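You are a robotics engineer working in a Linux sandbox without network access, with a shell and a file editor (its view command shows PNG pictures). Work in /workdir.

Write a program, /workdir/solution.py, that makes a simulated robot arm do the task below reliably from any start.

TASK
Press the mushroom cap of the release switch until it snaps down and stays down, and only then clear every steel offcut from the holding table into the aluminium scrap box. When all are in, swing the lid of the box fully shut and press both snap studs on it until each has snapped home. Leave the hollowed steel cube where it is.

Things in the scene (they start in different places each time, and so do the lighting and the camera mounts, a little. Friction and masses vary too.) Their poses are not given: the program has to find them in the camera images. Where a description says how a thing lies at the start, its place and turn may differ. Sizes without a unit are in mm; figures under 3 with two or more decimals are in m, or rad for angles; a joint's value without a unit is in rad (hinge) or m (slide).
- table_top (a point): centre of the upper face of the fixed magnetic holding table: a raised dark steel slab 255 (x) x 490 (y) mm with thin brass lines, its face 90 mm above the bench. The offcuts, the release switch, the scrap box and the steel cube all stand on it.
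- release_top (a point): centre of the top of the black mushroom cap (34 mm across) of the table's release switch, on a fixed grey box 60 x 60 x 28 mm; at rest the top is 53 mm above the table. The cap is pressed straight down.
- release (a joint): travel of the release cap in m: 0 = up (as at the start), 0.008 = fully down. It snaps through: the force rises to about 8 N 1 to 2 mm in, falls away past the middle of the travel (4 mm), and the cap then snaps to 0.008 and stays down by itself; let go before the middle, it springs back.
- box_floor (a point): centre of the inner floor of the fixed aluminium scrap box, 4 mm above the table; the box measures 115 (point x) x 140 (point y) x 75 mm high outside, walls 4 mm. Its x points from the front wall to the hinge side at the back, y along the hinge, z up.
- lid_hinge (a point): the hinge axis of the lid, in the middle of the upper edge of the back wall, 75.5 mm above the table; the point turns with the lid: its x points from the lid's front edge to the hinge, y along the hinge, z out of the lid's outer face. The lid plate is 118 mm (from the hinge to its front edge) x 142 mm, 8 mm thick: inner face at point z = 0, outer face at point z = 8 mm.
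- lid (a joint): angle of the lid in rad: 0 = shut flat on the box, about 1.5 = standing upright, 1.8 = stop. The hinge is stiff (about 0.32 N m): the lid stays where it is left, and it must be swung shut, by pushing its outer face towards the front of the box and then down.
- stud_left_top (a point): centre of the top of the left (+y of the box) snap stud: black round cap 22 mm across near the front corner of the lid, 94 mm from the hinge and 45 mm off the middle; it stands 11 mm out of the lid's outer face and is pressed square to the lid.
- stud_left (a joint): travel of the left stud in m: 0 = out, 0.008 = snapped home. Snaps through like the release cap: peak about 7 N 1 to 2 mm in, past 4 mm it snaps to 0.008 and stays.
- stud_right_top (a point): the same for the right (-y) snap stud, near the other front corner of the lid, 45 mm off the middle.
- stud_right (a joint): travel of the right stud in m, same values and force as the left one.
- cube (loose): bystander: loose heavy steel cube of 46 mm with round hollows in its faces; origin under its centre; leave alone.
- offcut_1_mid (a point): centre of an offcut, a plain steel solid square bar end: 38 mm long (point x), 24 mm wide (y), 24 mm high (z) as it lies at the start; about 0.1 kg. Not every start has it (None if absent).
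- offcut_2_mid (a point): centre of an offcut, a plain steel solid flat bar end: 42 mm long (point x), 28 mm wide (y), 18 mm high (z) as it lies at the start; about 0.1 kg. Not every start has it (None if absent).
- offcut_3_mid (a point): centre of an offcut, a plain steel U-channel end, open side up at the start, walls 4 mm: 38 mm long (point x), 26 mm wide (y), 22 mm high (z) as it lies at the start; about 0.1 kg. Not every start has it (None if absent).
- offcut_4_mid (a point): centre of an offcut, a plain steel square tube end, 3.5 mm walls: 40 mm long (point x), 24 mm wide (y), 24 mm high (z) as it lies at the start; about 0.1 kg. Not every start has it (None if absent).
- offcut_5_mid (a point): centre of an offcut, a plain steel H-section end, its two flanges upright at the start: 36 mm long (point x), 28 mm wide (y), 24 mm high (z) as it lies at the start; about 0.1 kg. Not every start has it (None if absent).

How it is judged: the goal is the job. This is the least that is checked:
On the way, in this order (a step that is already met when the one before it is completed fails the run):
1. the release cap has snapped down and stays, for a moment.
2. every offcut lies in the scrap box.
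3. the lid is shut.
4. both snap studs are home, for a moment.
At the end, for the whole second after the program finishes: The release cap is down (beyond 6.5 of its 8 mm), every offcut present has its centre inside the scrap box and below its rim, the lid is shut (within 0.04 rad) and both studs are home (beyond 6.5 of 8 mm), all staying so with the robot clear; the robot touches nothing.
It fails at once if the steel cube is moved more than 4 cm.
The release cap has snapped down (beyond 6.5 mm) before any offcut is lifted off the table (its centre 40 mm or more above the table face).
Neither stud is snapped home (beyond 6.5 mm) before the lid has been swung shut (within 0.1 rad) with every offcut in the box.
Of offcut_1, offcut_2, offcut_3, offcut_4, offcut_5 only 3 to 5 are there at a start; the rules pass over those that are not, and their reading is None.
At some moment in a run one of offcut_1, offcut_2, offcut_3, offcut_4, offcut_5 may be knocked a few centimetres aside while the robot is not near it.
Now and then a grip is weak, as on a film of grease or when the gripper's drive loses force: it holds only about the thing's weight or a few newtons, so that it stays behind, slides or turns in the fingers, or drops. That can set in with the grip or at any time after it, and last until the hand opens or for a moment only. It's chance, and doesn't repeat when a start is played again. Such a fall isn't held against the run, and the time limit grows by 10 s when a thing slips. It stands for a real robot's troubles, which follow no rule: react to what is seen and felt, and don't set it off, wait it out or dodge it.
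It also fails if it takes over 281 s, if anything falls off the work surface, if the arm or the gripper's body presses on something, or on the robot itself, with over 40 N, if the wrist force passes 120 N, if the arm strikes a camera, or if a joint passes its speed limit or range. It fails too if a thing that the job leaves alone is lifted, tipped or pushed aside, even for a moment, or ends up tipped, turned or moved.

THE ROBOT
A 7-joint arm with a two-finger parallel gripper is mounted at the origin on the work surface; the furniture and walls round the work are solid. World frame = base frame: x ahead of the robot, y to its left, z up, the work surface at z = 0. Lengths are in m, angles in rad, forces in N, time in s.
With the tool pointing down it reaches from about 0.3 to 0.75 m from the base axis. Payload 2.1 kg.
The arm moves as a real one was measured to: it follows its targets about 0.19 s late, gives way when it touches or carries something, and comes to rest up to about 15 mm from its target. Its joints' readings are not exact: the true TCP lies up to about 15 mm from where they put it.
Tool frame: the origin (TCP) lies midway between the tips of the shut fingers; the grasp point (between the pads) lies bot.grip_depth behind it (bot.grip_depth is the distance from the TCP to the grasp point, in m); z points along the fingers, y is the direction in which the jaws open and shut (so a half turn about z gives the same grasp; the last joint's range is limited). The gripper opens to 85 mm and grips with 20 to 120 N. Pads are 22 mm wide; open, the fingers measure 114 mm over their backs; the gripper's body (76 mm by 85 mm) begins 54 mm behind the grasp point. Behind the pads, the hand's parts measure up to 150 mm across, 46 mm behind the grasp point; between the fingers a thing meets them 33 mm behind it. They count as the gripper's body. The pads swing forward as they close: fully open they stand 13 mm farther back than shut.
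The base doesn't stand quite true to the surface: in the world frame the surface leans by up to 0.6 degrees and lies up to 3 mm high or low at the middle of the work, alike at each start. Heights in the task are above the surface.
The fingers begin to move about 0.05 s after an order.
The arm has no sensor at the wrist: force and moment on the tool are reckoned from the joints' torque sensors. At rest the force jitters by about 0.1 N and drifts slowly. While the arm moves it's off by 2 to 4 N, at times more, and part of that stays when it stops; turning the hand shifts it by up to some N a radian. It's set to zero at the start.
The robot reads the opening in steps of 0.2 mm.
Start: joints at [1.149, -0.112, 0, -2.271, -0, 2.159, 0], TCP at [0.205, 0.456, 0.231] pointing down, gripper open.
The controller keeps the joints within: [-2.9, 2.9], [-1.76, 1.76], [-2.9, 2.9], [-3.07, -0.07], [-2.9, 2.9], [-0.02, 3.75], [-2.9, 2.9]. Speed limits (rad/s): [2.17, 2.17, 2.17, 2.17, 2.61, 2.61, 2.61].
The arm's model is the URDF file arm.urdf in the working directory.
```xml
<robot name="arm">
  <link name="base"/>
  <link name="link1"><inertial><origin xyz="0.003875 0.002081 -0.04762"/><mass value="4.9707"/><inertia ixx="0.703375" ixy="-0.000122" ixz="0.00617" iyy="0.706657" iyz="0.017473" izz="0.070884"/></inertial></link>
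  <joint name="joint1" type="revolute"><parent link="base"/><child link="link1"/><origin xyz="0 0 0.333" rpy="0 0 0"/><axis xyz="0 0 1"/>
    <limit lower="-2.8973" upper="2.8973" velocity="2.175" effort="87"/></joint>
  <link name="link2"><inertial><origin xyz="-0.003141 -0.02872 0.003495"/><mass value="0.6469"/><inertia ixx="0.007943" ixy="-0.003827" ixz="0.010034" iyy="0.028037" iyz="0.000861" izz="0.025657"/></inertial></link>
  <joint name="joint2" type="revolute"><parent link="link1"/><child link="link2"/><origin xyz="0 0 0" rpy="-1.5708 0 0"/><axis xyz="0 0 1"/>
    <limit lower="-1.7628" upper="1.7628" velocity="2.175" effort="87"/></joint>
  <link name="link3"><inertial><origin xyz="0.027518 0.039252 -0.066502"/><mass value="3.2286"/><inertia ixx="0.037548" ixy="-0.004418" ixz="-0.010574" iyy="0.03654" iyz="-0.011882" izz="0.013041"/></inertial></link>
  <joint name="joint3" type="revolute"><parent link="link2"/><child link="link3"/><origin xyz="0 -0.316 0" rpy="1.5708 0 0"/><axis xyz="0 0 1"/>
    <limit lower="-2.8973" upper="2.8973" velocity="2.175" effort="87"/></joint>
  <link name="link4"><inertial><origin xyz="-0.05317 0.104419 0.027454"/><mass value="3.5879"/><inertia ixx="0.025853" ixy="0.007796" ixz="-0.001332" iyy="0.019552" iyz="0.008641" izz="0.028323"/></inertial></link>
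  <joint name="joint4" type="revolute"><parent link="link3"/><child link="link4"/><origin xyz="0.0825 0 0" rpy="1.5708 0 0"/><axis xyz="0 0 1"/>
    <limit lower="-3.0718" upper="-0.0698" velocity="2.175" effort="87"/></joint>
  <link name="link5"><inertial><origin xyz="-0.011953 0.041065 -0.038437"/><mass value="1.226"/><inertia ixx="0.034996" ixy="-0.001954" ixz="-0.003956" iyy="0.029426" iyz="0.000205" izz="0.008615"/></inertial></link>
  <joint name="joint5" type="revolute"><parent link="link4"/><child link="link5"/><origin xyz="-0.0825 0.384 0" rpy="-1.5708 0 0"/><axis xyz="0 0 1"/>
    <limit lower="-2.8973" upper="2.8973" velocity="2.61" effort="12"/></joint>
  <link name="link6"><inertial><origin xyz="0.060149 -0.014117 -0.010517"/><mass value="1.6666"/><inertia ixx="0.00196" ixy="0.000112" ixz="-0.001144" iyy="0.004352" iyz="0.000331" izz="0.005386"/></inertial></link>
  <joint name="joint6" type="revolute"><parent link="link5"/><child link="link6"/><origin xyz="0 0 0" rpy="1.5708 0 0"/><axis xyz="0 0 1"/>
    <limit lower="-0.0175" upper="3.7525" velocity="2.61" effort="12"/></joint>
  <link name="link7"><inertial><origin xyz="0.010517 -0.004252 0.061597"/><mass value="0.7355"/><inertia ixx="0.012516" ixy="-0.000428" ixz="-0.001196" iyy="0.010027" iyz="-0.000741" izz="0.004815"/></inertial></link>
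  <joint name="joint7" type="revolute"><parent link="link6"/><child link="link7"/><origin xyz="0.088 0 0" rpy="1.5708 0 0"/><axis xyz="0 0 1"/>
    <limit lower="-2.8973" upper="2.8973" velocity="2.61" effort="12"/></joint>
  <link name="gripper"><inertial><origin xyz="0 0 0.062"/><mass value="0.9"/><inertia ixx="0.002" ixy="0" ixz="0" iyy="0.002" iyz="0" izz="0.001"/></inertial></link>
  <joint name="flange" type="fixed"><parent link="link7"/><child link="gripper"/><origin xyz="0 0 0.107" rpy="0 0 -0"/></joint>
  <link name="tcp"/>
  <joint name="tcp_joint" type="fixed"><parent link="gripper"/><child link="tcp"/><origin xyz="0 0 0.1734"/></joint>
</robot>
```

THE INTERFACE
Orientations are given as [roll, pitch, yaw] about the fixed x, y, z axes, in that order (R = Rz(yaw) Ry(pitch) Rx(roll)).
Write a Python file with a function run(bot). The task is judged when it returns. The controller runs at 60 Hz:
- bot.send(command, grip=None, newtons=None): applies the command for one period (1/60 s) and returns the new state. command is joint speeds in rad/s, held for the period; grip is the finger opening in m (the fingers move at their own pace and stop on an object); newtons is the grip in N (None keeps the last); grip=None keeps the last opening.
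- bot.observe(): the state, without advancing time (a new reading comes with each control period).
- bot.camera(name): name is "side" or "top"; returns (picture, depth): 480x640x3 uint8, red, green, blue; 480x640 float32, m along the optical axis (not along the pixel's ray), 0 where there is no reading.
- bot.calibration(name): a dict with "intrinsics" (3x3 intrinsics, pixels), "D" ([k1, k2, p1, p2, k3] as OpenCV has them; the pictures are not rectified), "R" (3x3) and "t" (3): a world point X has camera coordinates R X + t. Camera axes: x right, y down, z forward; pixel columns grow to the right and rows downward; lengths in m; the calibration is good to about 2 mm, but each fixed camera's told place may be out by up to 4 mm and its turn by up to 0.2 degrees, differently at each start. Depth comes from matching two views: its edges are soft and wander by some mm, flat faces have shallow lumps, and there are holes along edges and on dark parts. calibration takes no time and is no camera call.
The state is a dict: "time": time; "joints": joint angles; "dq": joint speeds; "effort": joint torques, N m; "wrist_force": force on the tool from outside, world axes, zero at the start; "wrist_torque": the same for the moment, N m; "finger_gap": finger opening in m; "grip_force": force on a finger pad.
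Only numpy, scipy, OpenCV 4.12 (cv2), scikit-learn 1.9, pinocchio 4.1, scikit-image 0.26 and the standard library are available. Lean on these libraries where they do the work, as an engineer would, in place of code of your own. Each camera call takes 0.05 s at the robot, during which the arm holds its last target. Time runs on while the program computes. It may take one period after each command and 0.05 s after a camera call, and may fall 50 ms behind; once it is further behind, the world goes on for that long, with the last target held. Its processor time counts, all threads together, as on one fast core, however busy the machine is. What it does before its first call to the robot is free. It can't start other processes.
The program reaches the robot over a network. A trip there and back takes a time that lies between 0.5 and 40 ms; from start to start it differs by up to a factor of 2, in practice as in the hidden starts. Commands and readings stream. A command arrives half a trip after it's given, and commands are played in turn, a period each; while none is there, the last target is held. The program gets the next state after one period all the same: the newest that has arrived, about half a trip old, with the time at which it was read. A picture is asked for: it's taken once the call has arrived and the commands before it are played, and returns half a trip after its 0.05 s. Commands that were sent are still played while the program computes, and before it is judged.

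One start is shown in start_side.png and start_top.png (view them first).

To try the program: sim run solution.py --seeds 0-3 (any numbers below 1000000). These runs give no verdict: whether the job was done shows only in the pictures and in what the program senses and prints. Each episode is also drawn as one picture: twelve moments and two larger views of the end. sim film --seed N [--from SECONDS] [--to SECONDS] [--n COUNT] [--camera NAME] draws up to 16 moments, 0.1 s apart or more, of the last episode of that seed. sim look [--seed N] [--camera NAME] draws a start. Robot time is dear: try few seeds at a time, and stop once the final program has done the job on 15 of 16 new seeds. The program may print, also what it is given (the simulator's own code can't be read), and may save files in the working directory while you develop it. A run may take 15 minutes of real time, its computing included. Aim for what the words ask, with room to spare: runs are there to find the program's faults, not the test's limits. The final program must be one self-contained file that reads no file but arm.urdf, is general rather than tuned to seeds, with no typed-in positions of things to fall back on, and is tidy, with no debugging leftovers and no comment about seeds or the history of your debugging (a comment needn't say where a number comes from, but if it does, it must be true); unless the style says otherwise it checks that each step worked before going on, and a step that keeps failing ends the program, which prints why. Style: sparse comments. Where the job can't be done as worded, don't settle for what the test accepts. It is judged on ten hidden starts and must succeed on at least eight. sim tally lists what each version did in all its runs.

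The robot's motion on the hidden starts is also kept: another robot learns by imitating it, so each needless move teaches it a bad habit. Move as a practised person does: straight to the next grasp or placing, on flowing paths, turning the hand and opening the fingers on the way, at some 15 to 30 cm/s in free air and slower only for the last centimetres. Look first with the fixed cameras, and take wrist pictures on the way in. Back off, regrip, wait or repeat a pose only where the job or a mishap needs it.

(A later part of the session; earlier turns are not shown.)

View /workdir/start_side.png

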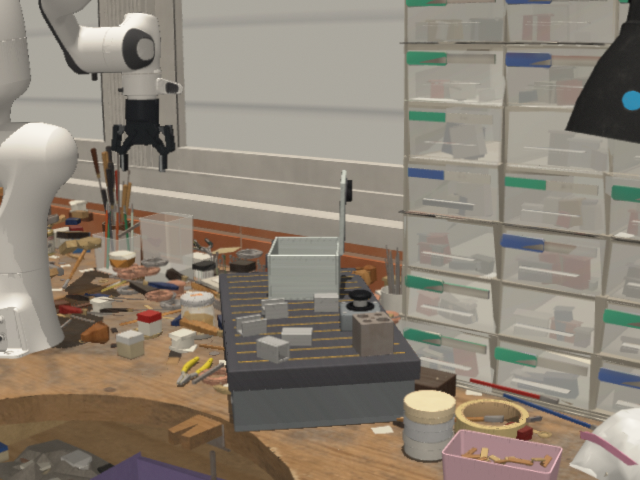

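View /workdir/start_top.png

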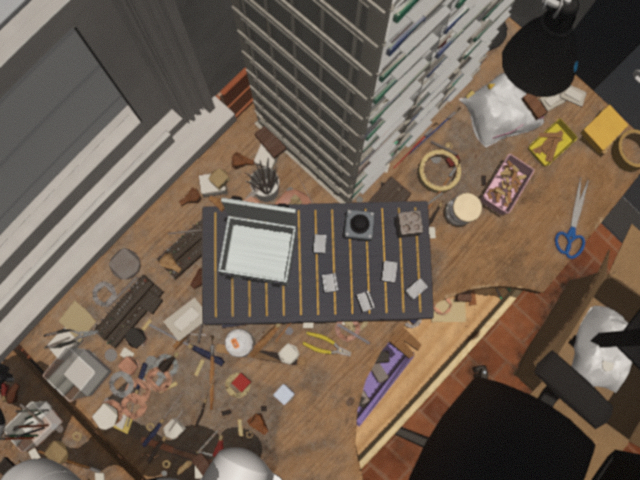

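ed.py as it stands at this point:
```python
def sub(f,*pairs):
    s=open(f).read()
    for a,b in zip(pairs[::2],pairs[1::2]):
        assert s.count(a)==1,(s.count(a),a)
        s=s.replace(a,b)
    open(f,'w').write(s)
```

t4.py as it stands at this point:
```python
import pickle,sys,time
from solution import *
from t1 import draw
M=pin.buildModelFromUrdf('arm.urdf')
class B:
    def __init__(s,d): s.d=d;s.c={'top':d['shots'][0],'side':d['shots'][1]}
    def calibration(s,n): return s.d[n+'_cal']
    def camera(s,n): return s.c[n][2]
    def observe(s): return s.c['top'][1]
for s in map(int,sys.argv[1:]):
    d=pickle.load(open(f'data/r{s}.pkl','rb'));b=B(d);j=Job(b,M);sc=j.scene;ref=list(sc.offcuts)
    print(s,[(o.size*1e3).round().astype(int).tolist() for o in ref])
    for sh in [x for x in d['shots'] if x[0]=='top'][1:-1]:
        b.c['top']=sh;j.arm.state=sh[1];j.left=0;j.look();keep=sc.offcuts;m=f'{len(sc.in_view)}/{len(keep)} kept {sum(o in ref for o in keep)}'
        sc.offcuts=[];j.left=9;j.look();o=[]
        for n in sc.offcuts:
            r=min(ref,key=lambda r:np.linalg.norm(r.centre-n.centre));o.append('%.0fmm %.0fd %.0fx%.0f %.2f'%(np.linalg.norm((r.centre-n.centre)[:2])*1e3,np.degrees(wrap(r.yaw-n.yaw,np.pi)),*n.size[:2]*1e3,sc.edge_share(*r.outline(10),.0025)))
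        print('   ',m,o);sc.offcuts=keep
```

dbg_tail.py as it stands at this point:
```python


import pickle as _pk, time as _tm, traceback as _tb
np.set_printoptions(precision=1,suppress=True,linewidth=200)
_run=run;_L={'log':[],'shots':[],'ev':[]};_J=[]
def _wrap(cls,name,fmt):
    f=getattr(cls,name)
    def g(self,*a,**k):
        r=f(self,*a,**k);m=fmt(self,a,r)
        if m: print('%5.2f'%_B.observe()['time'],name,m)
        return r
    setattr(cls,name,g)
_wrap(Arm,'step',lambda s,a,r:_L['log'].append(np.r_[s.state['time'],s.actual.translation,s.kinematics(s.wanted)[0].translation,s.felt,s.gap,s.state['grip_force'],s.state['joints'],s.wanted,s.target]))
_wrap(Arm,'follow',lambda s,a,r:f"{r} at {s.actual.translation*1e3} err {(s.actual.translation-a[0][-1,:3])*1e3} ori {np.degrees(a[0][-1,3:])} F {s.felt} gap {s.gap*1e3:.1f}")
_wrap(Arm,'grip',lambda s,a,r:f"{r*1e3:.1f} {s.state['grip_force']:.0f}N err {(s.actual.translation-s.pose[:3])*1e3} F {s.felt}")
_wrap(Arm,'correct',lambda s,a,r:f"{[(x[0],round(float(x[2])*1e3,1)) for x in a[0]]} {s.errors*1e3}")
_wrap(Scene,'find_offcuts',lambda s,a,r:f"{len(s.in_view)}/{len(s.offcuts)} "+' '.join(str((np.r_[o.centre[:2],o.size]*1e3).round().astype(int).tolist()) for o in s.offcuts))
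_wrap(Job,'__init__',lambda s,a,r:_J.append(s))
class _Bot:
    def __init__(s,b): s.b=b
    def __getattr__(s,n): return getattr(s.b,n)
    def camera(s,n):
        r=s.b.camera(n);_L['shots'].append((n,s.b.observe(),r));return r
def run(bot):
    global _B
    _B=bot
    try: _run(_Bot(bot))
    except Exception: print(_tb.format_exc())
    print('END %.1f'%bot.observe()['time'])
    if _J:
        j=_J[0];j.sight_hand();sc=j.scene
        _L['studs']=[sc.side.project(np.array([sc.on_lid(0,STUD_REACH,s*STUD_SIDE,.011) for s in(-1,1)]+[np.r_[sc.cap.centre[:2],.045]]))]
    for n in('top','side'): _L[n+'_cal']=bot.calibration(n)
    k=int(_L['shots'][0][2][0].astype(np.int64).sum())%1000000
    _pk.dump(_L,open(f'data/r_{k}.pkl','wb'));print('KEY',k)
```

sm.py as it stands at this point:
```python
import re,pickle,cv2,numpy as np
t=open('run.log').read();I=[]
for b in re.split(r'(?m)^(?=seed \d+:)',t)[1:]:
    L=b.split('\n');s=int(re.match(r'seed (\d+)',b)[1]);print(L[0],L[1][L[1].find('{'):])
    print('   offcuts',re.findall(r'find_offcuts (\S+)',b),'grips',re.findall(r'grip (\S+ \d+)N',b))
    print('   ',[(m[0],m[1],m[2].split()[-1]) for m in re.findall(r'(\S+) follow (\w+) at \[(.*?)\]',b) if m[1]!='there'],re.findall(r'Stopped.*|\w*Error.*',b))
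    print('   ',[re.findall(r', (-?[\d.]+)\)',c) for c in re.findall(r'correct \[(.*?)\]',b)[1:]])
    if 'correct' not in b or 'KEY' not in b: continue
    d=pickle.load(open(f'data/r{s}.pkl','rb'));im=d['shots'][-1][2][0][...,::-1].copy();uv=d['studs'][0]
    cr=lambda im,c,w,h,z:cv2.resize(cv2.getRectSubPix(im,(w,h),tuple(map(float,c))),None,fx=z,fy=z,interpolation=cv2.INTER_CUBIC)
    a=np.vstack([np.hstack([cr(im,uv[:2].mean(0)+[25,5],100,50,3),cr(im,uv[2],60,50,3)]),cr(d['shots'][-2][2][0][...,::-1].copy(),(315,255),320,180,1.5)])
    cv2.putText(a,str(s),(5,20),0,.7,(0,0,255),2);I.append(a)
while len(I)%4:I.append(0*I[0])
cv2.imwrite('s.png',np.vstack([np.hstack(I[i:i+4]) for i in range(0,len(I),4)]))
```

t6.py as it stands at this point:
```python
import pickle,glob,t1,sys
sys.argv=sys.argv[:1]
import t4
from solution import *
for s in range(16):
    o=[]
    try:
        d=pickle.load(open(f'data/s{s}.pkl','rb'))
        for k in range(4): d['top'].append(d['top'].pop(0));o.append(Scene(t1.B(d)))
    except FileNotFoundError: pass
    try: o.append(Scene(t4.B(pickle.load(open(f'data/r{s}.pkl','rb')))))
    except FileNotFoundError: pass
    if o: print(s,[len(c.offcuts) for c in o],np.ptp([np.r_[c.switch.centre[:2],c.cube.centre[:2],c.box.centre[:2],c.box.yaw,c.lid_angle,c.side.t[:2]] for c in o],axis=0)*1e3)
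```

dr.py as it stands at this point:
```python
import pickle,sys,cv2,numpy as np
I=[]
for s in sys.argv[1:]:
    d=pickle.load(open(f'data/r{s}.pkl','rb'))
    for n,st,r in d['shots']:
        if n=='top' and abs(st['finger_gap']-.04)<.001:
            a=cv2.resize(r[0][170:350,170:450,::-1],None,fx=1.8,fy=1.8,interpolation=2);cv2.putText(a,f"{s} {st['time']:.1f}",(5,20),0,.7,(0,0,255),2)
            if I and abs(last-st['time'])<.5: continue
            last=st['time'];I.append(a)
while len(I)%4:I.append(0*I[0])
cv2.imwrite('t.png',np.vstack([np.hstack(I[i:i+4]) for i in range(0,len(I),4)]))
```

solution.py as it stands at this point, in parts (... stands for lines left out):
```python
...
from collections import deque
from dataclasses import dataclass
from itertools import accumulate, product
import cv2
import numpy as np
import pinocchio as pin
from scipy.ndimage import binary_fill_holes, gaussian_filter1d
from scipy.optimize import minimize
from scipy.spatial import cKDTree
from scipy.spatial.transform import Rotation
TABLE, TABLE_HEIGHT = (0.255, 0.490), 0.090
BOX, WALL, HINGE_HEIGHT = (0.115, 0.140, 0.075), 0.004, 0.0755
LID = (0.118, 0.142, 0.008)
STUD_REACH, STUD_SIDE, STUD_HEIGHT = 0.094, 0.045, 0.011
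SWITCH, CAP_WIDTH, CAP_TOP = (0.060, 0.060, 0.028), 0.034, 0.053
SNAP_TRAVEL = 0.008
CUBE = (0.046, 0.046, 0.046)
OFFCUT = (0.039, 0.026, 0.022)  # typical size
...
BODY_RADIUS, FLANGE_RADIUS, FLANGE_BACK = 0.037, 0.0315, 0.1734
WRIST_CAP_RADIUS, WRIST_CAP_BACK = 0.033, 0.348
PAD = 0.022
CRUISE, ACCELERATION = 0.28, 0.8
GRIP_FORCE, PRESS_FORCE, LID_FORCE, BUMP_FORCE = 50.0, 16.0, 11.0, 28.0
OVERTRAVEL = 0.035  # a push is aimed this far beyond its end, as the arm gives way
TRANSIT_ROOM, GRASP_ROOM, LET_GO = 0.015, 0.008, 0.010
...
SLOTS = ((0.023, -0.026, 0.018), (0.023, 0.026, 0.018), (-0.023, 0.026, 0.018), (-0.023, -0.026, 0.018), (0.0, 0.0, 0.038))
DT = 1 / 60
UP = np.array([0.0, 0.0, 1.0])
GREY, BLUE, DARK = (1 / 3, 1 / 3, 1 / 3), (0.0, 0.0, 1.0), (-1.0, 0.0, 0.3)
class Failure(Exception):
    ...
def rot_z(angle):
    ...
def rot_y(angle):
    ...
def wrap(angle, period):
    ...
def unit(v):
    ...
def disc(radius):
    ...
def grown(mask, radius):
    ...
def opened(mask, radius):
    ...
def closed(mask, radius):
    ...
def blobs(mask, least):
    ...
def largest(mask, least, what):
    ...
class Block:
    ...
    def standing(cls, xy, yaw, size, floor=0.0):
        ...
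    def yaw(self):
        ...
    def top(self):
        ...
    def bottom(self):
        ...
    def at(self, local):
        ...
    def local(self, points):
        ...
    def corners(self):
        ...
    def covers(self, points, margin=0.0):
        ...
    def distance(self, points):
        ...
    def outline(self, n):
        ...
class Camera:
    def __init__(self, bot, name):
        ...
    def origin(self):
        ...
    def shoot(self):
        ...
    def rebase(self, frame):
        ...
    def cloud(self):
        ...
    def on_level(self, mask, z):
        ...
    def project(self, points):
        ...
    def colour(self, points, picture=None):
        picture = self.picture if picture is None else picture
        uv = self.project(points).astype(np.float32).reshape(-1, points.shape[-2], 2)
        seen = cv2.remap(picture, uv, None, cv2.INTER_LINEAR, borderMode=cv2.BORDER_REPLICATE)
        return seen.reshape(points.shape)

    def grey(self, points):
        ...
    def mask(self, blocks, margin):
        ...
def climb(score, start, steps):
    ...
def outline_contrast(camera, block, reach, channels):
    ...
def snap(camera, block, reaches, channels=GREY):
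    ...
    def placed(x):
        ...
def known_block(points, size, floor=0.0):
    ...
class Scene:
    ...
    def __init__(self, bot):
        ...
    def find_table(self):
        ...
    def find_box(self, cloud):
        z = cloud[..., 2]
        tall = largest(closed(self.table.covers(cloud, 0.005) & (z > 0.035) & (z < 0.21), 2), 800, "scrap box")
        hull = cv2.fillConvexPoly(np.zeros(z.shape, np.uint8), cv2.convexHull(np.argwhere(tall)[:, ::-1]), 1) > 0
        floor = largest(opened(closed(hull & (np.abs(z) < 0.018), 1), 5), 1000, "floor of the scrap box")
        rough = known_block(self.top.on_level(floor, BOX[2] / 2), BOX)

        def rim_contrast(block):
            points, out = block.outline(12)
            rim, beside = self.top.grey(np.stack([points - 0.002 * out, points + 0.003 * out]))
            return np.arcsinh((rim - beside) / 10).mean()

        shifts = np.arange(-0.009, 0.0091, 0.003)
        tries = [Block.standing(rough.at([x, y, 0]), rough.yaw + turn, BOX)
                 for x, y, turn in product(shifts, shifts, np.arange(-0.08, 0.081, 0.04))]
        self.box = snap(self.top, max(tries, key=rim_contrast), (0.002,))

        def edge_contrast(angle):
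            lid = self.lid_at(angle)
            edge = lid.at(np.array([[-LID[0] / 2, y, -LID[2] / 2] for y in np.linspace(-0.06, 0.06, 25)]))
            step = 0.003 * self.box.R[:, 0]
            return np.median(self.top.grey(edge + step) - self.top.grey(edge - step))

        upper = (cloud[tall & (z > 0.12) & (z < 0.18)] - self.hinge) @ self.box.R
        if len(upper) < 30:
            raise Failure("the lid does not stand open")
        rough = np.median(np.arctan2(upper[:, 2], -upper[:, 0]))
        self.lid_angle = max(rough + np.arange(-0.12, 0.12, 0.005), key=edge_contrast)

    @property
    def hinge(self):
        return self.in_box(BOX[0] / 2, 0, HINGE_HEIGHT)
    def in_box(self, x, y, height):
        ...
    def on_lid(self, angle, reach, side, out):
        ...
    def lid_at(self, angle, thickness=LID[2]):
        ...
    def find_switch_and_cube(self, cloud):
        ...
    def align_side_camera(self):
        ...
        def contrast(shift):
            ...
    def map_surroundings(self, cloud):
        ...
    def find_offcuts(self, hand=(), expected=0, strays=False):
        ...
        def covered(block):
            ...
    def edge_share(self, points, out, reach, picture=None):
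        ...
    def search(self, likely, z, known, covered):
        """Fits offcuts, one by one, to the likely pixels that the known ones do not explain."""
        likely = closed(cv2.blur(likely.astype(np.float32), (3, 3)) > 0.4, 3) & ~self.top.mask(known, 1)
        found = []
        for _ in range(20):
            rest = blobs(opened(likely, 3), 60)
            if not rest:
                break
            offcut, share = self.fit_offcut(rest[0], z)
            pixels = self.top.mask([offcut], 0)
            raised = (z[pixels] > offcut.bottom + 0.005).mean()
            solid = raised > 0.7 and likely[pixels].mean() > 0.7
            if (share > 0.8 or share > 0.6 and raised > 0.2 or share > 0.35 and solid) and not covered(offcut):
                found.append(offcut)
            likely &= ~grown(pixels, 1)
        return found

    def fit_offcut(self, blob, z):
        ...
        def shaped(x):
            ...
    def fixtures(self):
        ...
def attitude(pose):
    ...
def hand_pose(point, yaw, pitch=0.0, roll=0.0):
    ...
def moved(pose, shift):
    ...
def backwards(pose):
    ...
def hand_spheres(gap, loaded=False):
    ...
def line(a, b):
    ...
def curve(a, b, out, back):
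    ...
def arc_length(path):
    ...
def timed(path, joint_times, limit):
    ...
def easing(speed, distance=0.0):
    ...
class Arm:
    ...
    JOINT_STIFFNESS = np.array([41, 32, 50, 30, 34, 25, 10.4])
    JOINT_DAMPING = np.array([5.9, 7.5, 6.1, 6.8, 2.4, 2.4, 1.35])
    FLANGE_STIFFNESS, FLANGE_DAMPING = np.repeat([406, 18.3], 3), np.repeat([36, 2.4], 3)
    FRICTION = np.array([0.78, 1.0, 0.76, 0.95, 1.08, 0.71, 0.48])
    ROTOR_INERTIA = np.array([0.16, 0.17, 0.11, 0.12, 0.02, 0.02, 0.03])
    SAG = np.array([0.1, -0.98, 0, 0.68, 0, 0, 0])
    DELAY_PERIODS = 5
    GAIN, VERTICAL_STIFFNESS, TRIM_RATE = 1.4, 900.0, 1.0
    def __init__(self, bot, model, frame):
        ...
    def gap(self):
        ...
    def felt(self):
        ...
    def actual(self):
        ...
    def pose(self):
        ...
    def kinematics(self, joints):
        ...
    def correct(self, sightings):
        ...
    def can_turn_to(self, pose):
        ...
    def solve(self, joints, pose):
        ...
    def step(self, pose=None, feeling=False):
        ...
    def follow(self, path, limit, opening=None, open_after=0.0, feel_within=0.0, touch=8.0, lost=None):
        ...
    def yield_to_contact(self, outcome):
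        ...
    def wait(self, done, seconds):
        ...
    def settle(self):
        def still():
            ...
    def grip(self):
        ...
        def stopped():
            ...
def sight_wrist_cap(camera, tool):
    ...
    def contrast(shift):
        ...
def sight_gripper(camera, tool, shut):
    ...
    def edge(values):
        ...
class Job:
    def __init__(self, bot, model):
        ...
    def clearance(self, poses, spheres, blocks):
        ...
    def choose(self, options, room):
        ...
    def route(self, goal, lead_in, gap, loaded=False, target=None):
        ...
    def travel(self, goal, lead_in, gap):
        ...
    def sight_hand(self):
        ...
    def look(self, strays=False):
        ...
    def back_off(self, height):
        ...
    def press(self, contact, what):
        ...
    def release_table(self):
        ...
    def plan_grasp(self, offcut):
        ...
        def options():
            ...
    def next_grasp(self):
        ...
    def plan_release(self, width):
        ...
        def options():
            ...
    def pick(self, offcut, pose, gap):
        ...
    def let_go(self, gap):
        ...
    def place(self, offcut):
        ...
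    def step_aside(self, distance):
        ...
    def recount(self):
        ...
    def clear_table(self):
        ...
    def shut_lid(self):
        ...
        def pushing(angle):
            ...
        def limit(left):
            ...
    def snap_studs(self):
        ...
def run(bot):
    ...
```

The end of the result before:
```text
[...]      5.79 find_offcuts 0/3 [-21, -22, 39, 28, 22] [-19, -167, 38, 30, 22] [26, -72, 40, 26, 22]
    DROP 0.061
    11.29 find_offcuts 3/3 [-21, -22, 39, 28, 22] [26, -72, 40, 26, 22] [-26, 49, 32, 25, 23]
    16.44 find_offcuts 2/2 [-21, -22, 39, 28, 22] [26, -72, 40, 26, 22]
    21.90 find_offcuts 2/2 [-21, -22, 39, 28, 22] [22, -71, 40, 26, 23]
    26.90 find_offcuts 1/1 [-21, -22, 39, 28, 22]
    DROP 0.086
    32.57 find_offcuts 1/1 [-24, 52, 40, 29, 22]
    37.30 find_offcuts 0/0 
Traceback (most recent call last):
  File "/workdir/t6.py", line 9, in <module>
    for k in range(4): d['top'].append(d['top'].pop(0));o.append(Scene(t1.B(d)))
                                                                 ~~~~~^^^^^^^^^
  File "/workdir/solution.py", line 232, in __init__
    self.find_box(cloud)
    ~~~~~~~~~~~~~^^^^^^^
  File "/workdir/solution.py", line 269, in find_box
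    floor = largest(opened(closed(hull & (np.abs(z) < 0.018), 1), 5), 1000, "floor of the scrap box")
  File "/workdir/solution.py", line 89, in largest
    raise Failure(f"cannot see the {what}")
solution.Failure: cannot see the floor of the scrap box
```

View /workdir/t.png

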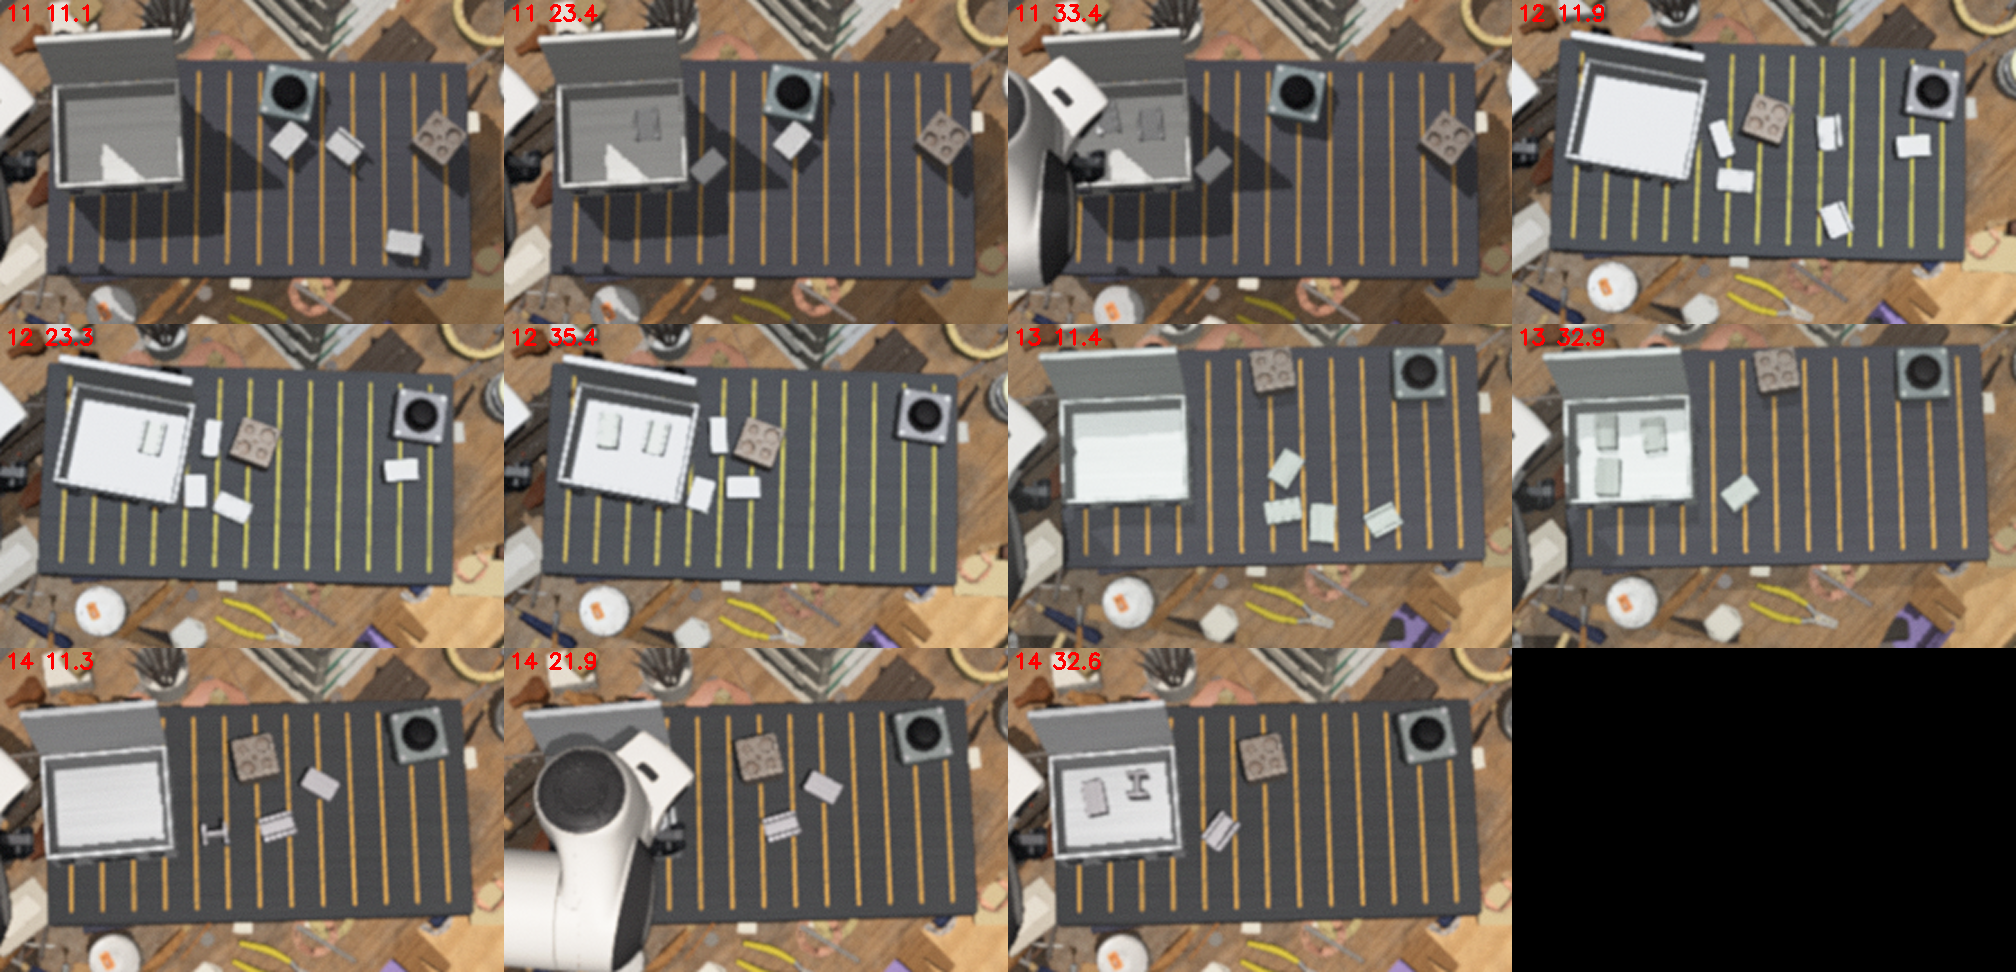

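```bash
cd /workdir; python3 - <<'E'
from ed import sub
def cut(a,b,new):
    s=open('solution.py').read();i=s.index(a);j=s.index(b,i);open('solution.py','w').write(s[:i]+new+s[j:])
cut('        tall = largest(','        def rim_contrast','''        over = self.table.covers(cloud, 0.005)
        lid_pixels = over & (z > 0.09) & (z < 0.19)
        lid_pixels &= largest(opened(closed(lid_pixels, 1), 2), 150, "open lid of the scrap box")
        walls = cv2.GaussianBlur((over & (z > 0.025) & (z < 0.085)).astype(np.float32), (0, 0), 2)
        around = np.arange(-0.036, 0.0361, 0.004)
        places = np.array(list(product(around - 0.07, around, [0]))) + np.median(cloud[lid_pixels], axis=0) * [1, 1, 0]
        fits = []
        for yaw in np.arange(-0.5, 0.51, 0.05):
            rim, out = Block.standing((0, 0), yaw, BOX).outline(12)
            support = self.top.colour(rim - WALL * (out + 4 * UP) + places[:, None], walls).mean((1, 2))
            fits.append((support.max(), yaw, places[support.argmax()]))
        _, yaw, xy = max(fits)
        rough = Block.standing(xy, yaw, BOX)

''')
sub('solution.py','return seen.reshape(points.shape)','return seen.reshape(*points.shape[:-1], -1)',
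'''cloud[tall & (z > 0.12) & (z < 0.18)] - self.hinge) @ self.box.R
        if len(upper) < 30:
            raise Failure("the lid does not stand open")
''','''cloud[lid_pixels & (z > 0.12)] - self.hinge) @ self.box.R
''','> 0.4, 3) & ~self.top','> 0.4, 4) & ~self.top')
sub('dbg_tail.py',"        _L['studs']","        c=snap(sc.top,sc.cube,(.003,.002));print('CUBE',(c.centre-sc.cube.centre)[:2]*1e3,round(np.degrees(c.yaw-sc.cube.yaw),1))\n        _L['studs']")
sub('sm.py',"Stopped.*|","CUBE.*|Stopped.*|")
sub('t6.py',"for s in range(16):","np.set_printoptions(precision=1,suppress=True,linewidth=200)\nfor s in range(16):")
E
OMP_NUM_THREADS=1 python3 t6.py; OMP_NUM_THREADS=1 python3 t4.py 2 11 12 13 14 | cut -c1-150; python3 dr.py 10 15
cat > t7.py <<'E'
import sys,pickle
S=sys.argv[1:];sys.argv=sys.argv[:1]
from t4 import *
for s in S:
    d=pickle.load(open(f'data/r{s}.pkl','rb'));b=B(d);sc=Scene(b);b.c['top']=d['shots'][-2];sc.top.shoot();c=snap(sc.top,sc.cube,(.003,.002));print(s,((c.centre-sc.cube.centre)[:2]*1e3).round(1),round(np.degrees(c.yaw-sc.cube.yaw),1))
E
python3 t7.py 0 1 2 3 4 5 6 7 8 9 11 12 13 14
```

View /workdir/t.png

```text
0 [5, 5, 5, 5, 5] [0.1 0.3 0.3 0.3 0.2 0.4 1.4 4.  0.1 0.3]
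1 [4, 4, 4, 4, 4] [0.3 0.2 0.3 0.4 0.5 0.5 5.6 4.5 0.3 0.1]
2 [4, 4, 4, 4, 4] [0.4 0.8 0.7 0.7 1.2 0.6 5.8 2.4 0.4 0.3]
3 [3, 3, 3, 3, 3] [ 0.4  0.5  0.3  0.6  1.1  0.3  3.4 11.3  0.2  0.8]
4 [4, 4, 4, 4, 4] [0.2 0.3 0.5 0.2 1.  0.2 3.4 6.5 0.2 0.1]
5 [3, 3, 3, 3, 3] [0.3 0.2 0.3 0.3 0.6 0.3 1.4 5.1 0.1 0.3]
6 [3, 3, 3, 3, 3] [0.3 0.3 0.2 0.3 0.4 0.5 1.  6.8 0.2 0.5]
7 [4, 4, 4, 4, 4] [0.4 0.5 0.3 0.5 0.4 0.5 1.6 3.5 0.1 0.2]
8 [3, 3, 3, 3, 3] [0.1 0.3 0.5 0.2 0.4 0.2 3.6 3.6 0.1 1.9]
9 [5, 5, 5, 5, 5] [0.7 0.4 0.1 0.3 0.4 0.2 3.5 4.8 0.8 3.3]
10 [4, 4, 4, 4, 4] [0.4 0.2 0.5 0.3 0.4 0.2 4.1 6.  0.2 0.9]
11 [3, 3, 3, 3, 3] [0.4 0.2 0.6 0.2 0.1 0.1 0.9 5.8 0.2 0.2]
12 [5, 5, 5, 5, 5] [0.2 0.4 0.3 0.5 0.7 0.5 1.3 7.8 1.9 0.5]
13 [4, 4, 4, 4, 4] [0.3 0.2 0.2 0.3 0.8 0.4 2.  4.  0.2 0.2]
14 [3] [0. 0. 0. 0. 0. 0. 0. 0. 0. 0.]
2 [[43, 30, 22], [41, 29, 22], [42, 26, 23], [40, 26, 23]]
    2/2 kept 2 ['0mm 1d 43x30 0.91', '0mm -0d 39x26 0.93']
    2/2 kept 2 ['0mm 1d 44x30 0.91', '0mm 0d 39x25 0.93']
    3/3 kept 1 ['0mm 0d 43x30 0.94', '1mm -0d 44x26 0.93', '1mm 1d 40x28 0.87']
    2/2 kept 1 ['0mm 0d 43x30 0.94', '0mm -1d 42x28 0.96']
    1/1 kept 0 ['0mm -2d 42x28 0.93']
    0/0 kept 0 []
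11 [[40, 26, 25], [38, 31, 22], [39, 29, 22]]
    1/1 kept 1 ['0mm -1d 40x26 0.94']
    2/2 kept 1 ['0mm -1d 40x26 0.93', '0mm 0d 40x28 0.93']
    3/3 kept 1 ['64mm -87d 39x29 0.95', '0mm -0d 40x26 0.96', '0mm 0d 37x31 0.95']
    2/2 kept 1 ['64mm -88d 40x28 0.01', '0mm -0d 40x26 0.97']
    2/2 kept 0 ['64mm -87d 39x29 0.01', '161mm -85d 39x25 0.01']
    0/0 kept 0 []
    1/1 kept 0 ['160mm -84d 39x25 0.01']
    0/0 kept 0 []
12 [[44, 30, 22], [42, 26, 23], [38, 30, 22], [40, 28, 22], [40, 26, 23]]
    1/1 kept 1 ['0mm -0d 44x30 0.97']
    1/1 kept 1 ['0mm -0d 44x30 0.97']
    5/5 kept 0 ['4mm -1d 42x26 0.75', '0mm -0d 38x30 0.95', '0mm 0d 40x28 0.92', '47mm 65d 44x20 0.75', '0mm -0d 40x26 0.97']
    3/3 kept 0 ['4mm -1d 43x26 0.75', '0mm -0d 38x30 0.96', '0mm 0d 40x26 0.97']
    4/4 kept 0 ['34mm 84d 38x25 -0.00', '13mm 17d 43x26 -0.00', '0mm 0d 40x26 0.97', '75mm -88d 44x20 -0.00']
    1/1 kept 0 ['0mm -0d 40x26 0.97']
    3/3 kept 0 ['25mm -6d 40x26 -0.19', '31mm -79d 38x27 -0.19', '78mm 80d 43x20 -0.19']
    2/2 kept 0 ['25mm -6d 40x25 0.00', '78mm 81d 46x20 0.00']
    1/1 kept 0 ['78mm 82d 43x20 -0.03']
    0/0 kept 0 []
13 [[44, 29, 22], [37, 30, 22], [42, 26, 24], [39, 28, 22]]
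    1/1 kept 1 ['0mm -1d 39x28 0.84']
    0/0 kept 0 []
    4/4 kept 0 ['49mm -48d 40x28 0.94', '0mm -1d 43x29 0.95', '0mm -0d 42x26 0.94', '0mm -1d 37x30 0.94']
    3/3 kept 0 ['0mm -1d 43x29 0.95', '0mm -1d 38x30 0.94', '0mm 0d 42x26 0.94']
    2/2 kept 0 ['0mm -1d 44x29 0.95', '0mm -0d 37x30 0.94']
    1/1 kept 0 ['0mm -0d 37x30 0.94']
    1/1 kept 0 ['57mm -29d 38x27 -0.01']
    0/0 kept 0 []
14 [[39, 28, 22], [38, 30, 22], [40, 26, 22]]
    0/0 kept 0 []
    0/0 kept 0 []
    3/3 kept 0 ['0mm -0d 39x28 0.95', '0mm 0d 40x26 0.97', '71mm 11d 32x25 0.95']
    2/2 kept 0 ['0mm 0d 40x26 0.97', '0mm -0d 39x28 0.95']
    2/2 kept 0 ['0mm -0d 39x28 0.95', '4mm -0d 40x26 0.67']
    1/1 kept 0 ['0mm 0d 40x28 0.95']
    1/1 kept 0 ['74mm -36d 40x29 -0.02']
    0/0 kept 0 []
0 [-0.   0.1] 0.2
1 [ 0.1 -0. ] 0.1
2 [0.  0.1] 0.5
3 [-0.  -0.2] -0.0
4 [ 0.  -0.1] 0.1
5 [0.1 0. ] -0.6
6 [0. 0.] -0.0
7 [0.  0.1] 0.4
8 [0.1 0. ] -0.2
9 [ 0.1 -0.1] 0.3
11 [-0.1 -0.1] -0.1
12 [ 0.7 -2.3] 2.1
13 [-0.1 -0.1] -0.2
14 [-0.   0.1] -0.1
Traceback (most recent call last):
  File "/workdir/dr.py", line 4, in <module>
    d=pickle.load(open(f'data/r{s}.pkl','rb'))
                  ~~~~^^^^^^^^^^^^^^^^^^^^^^^
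FileNotFoundError: [Errno 2] No such file or directory: 'data/r15.pkl'
```

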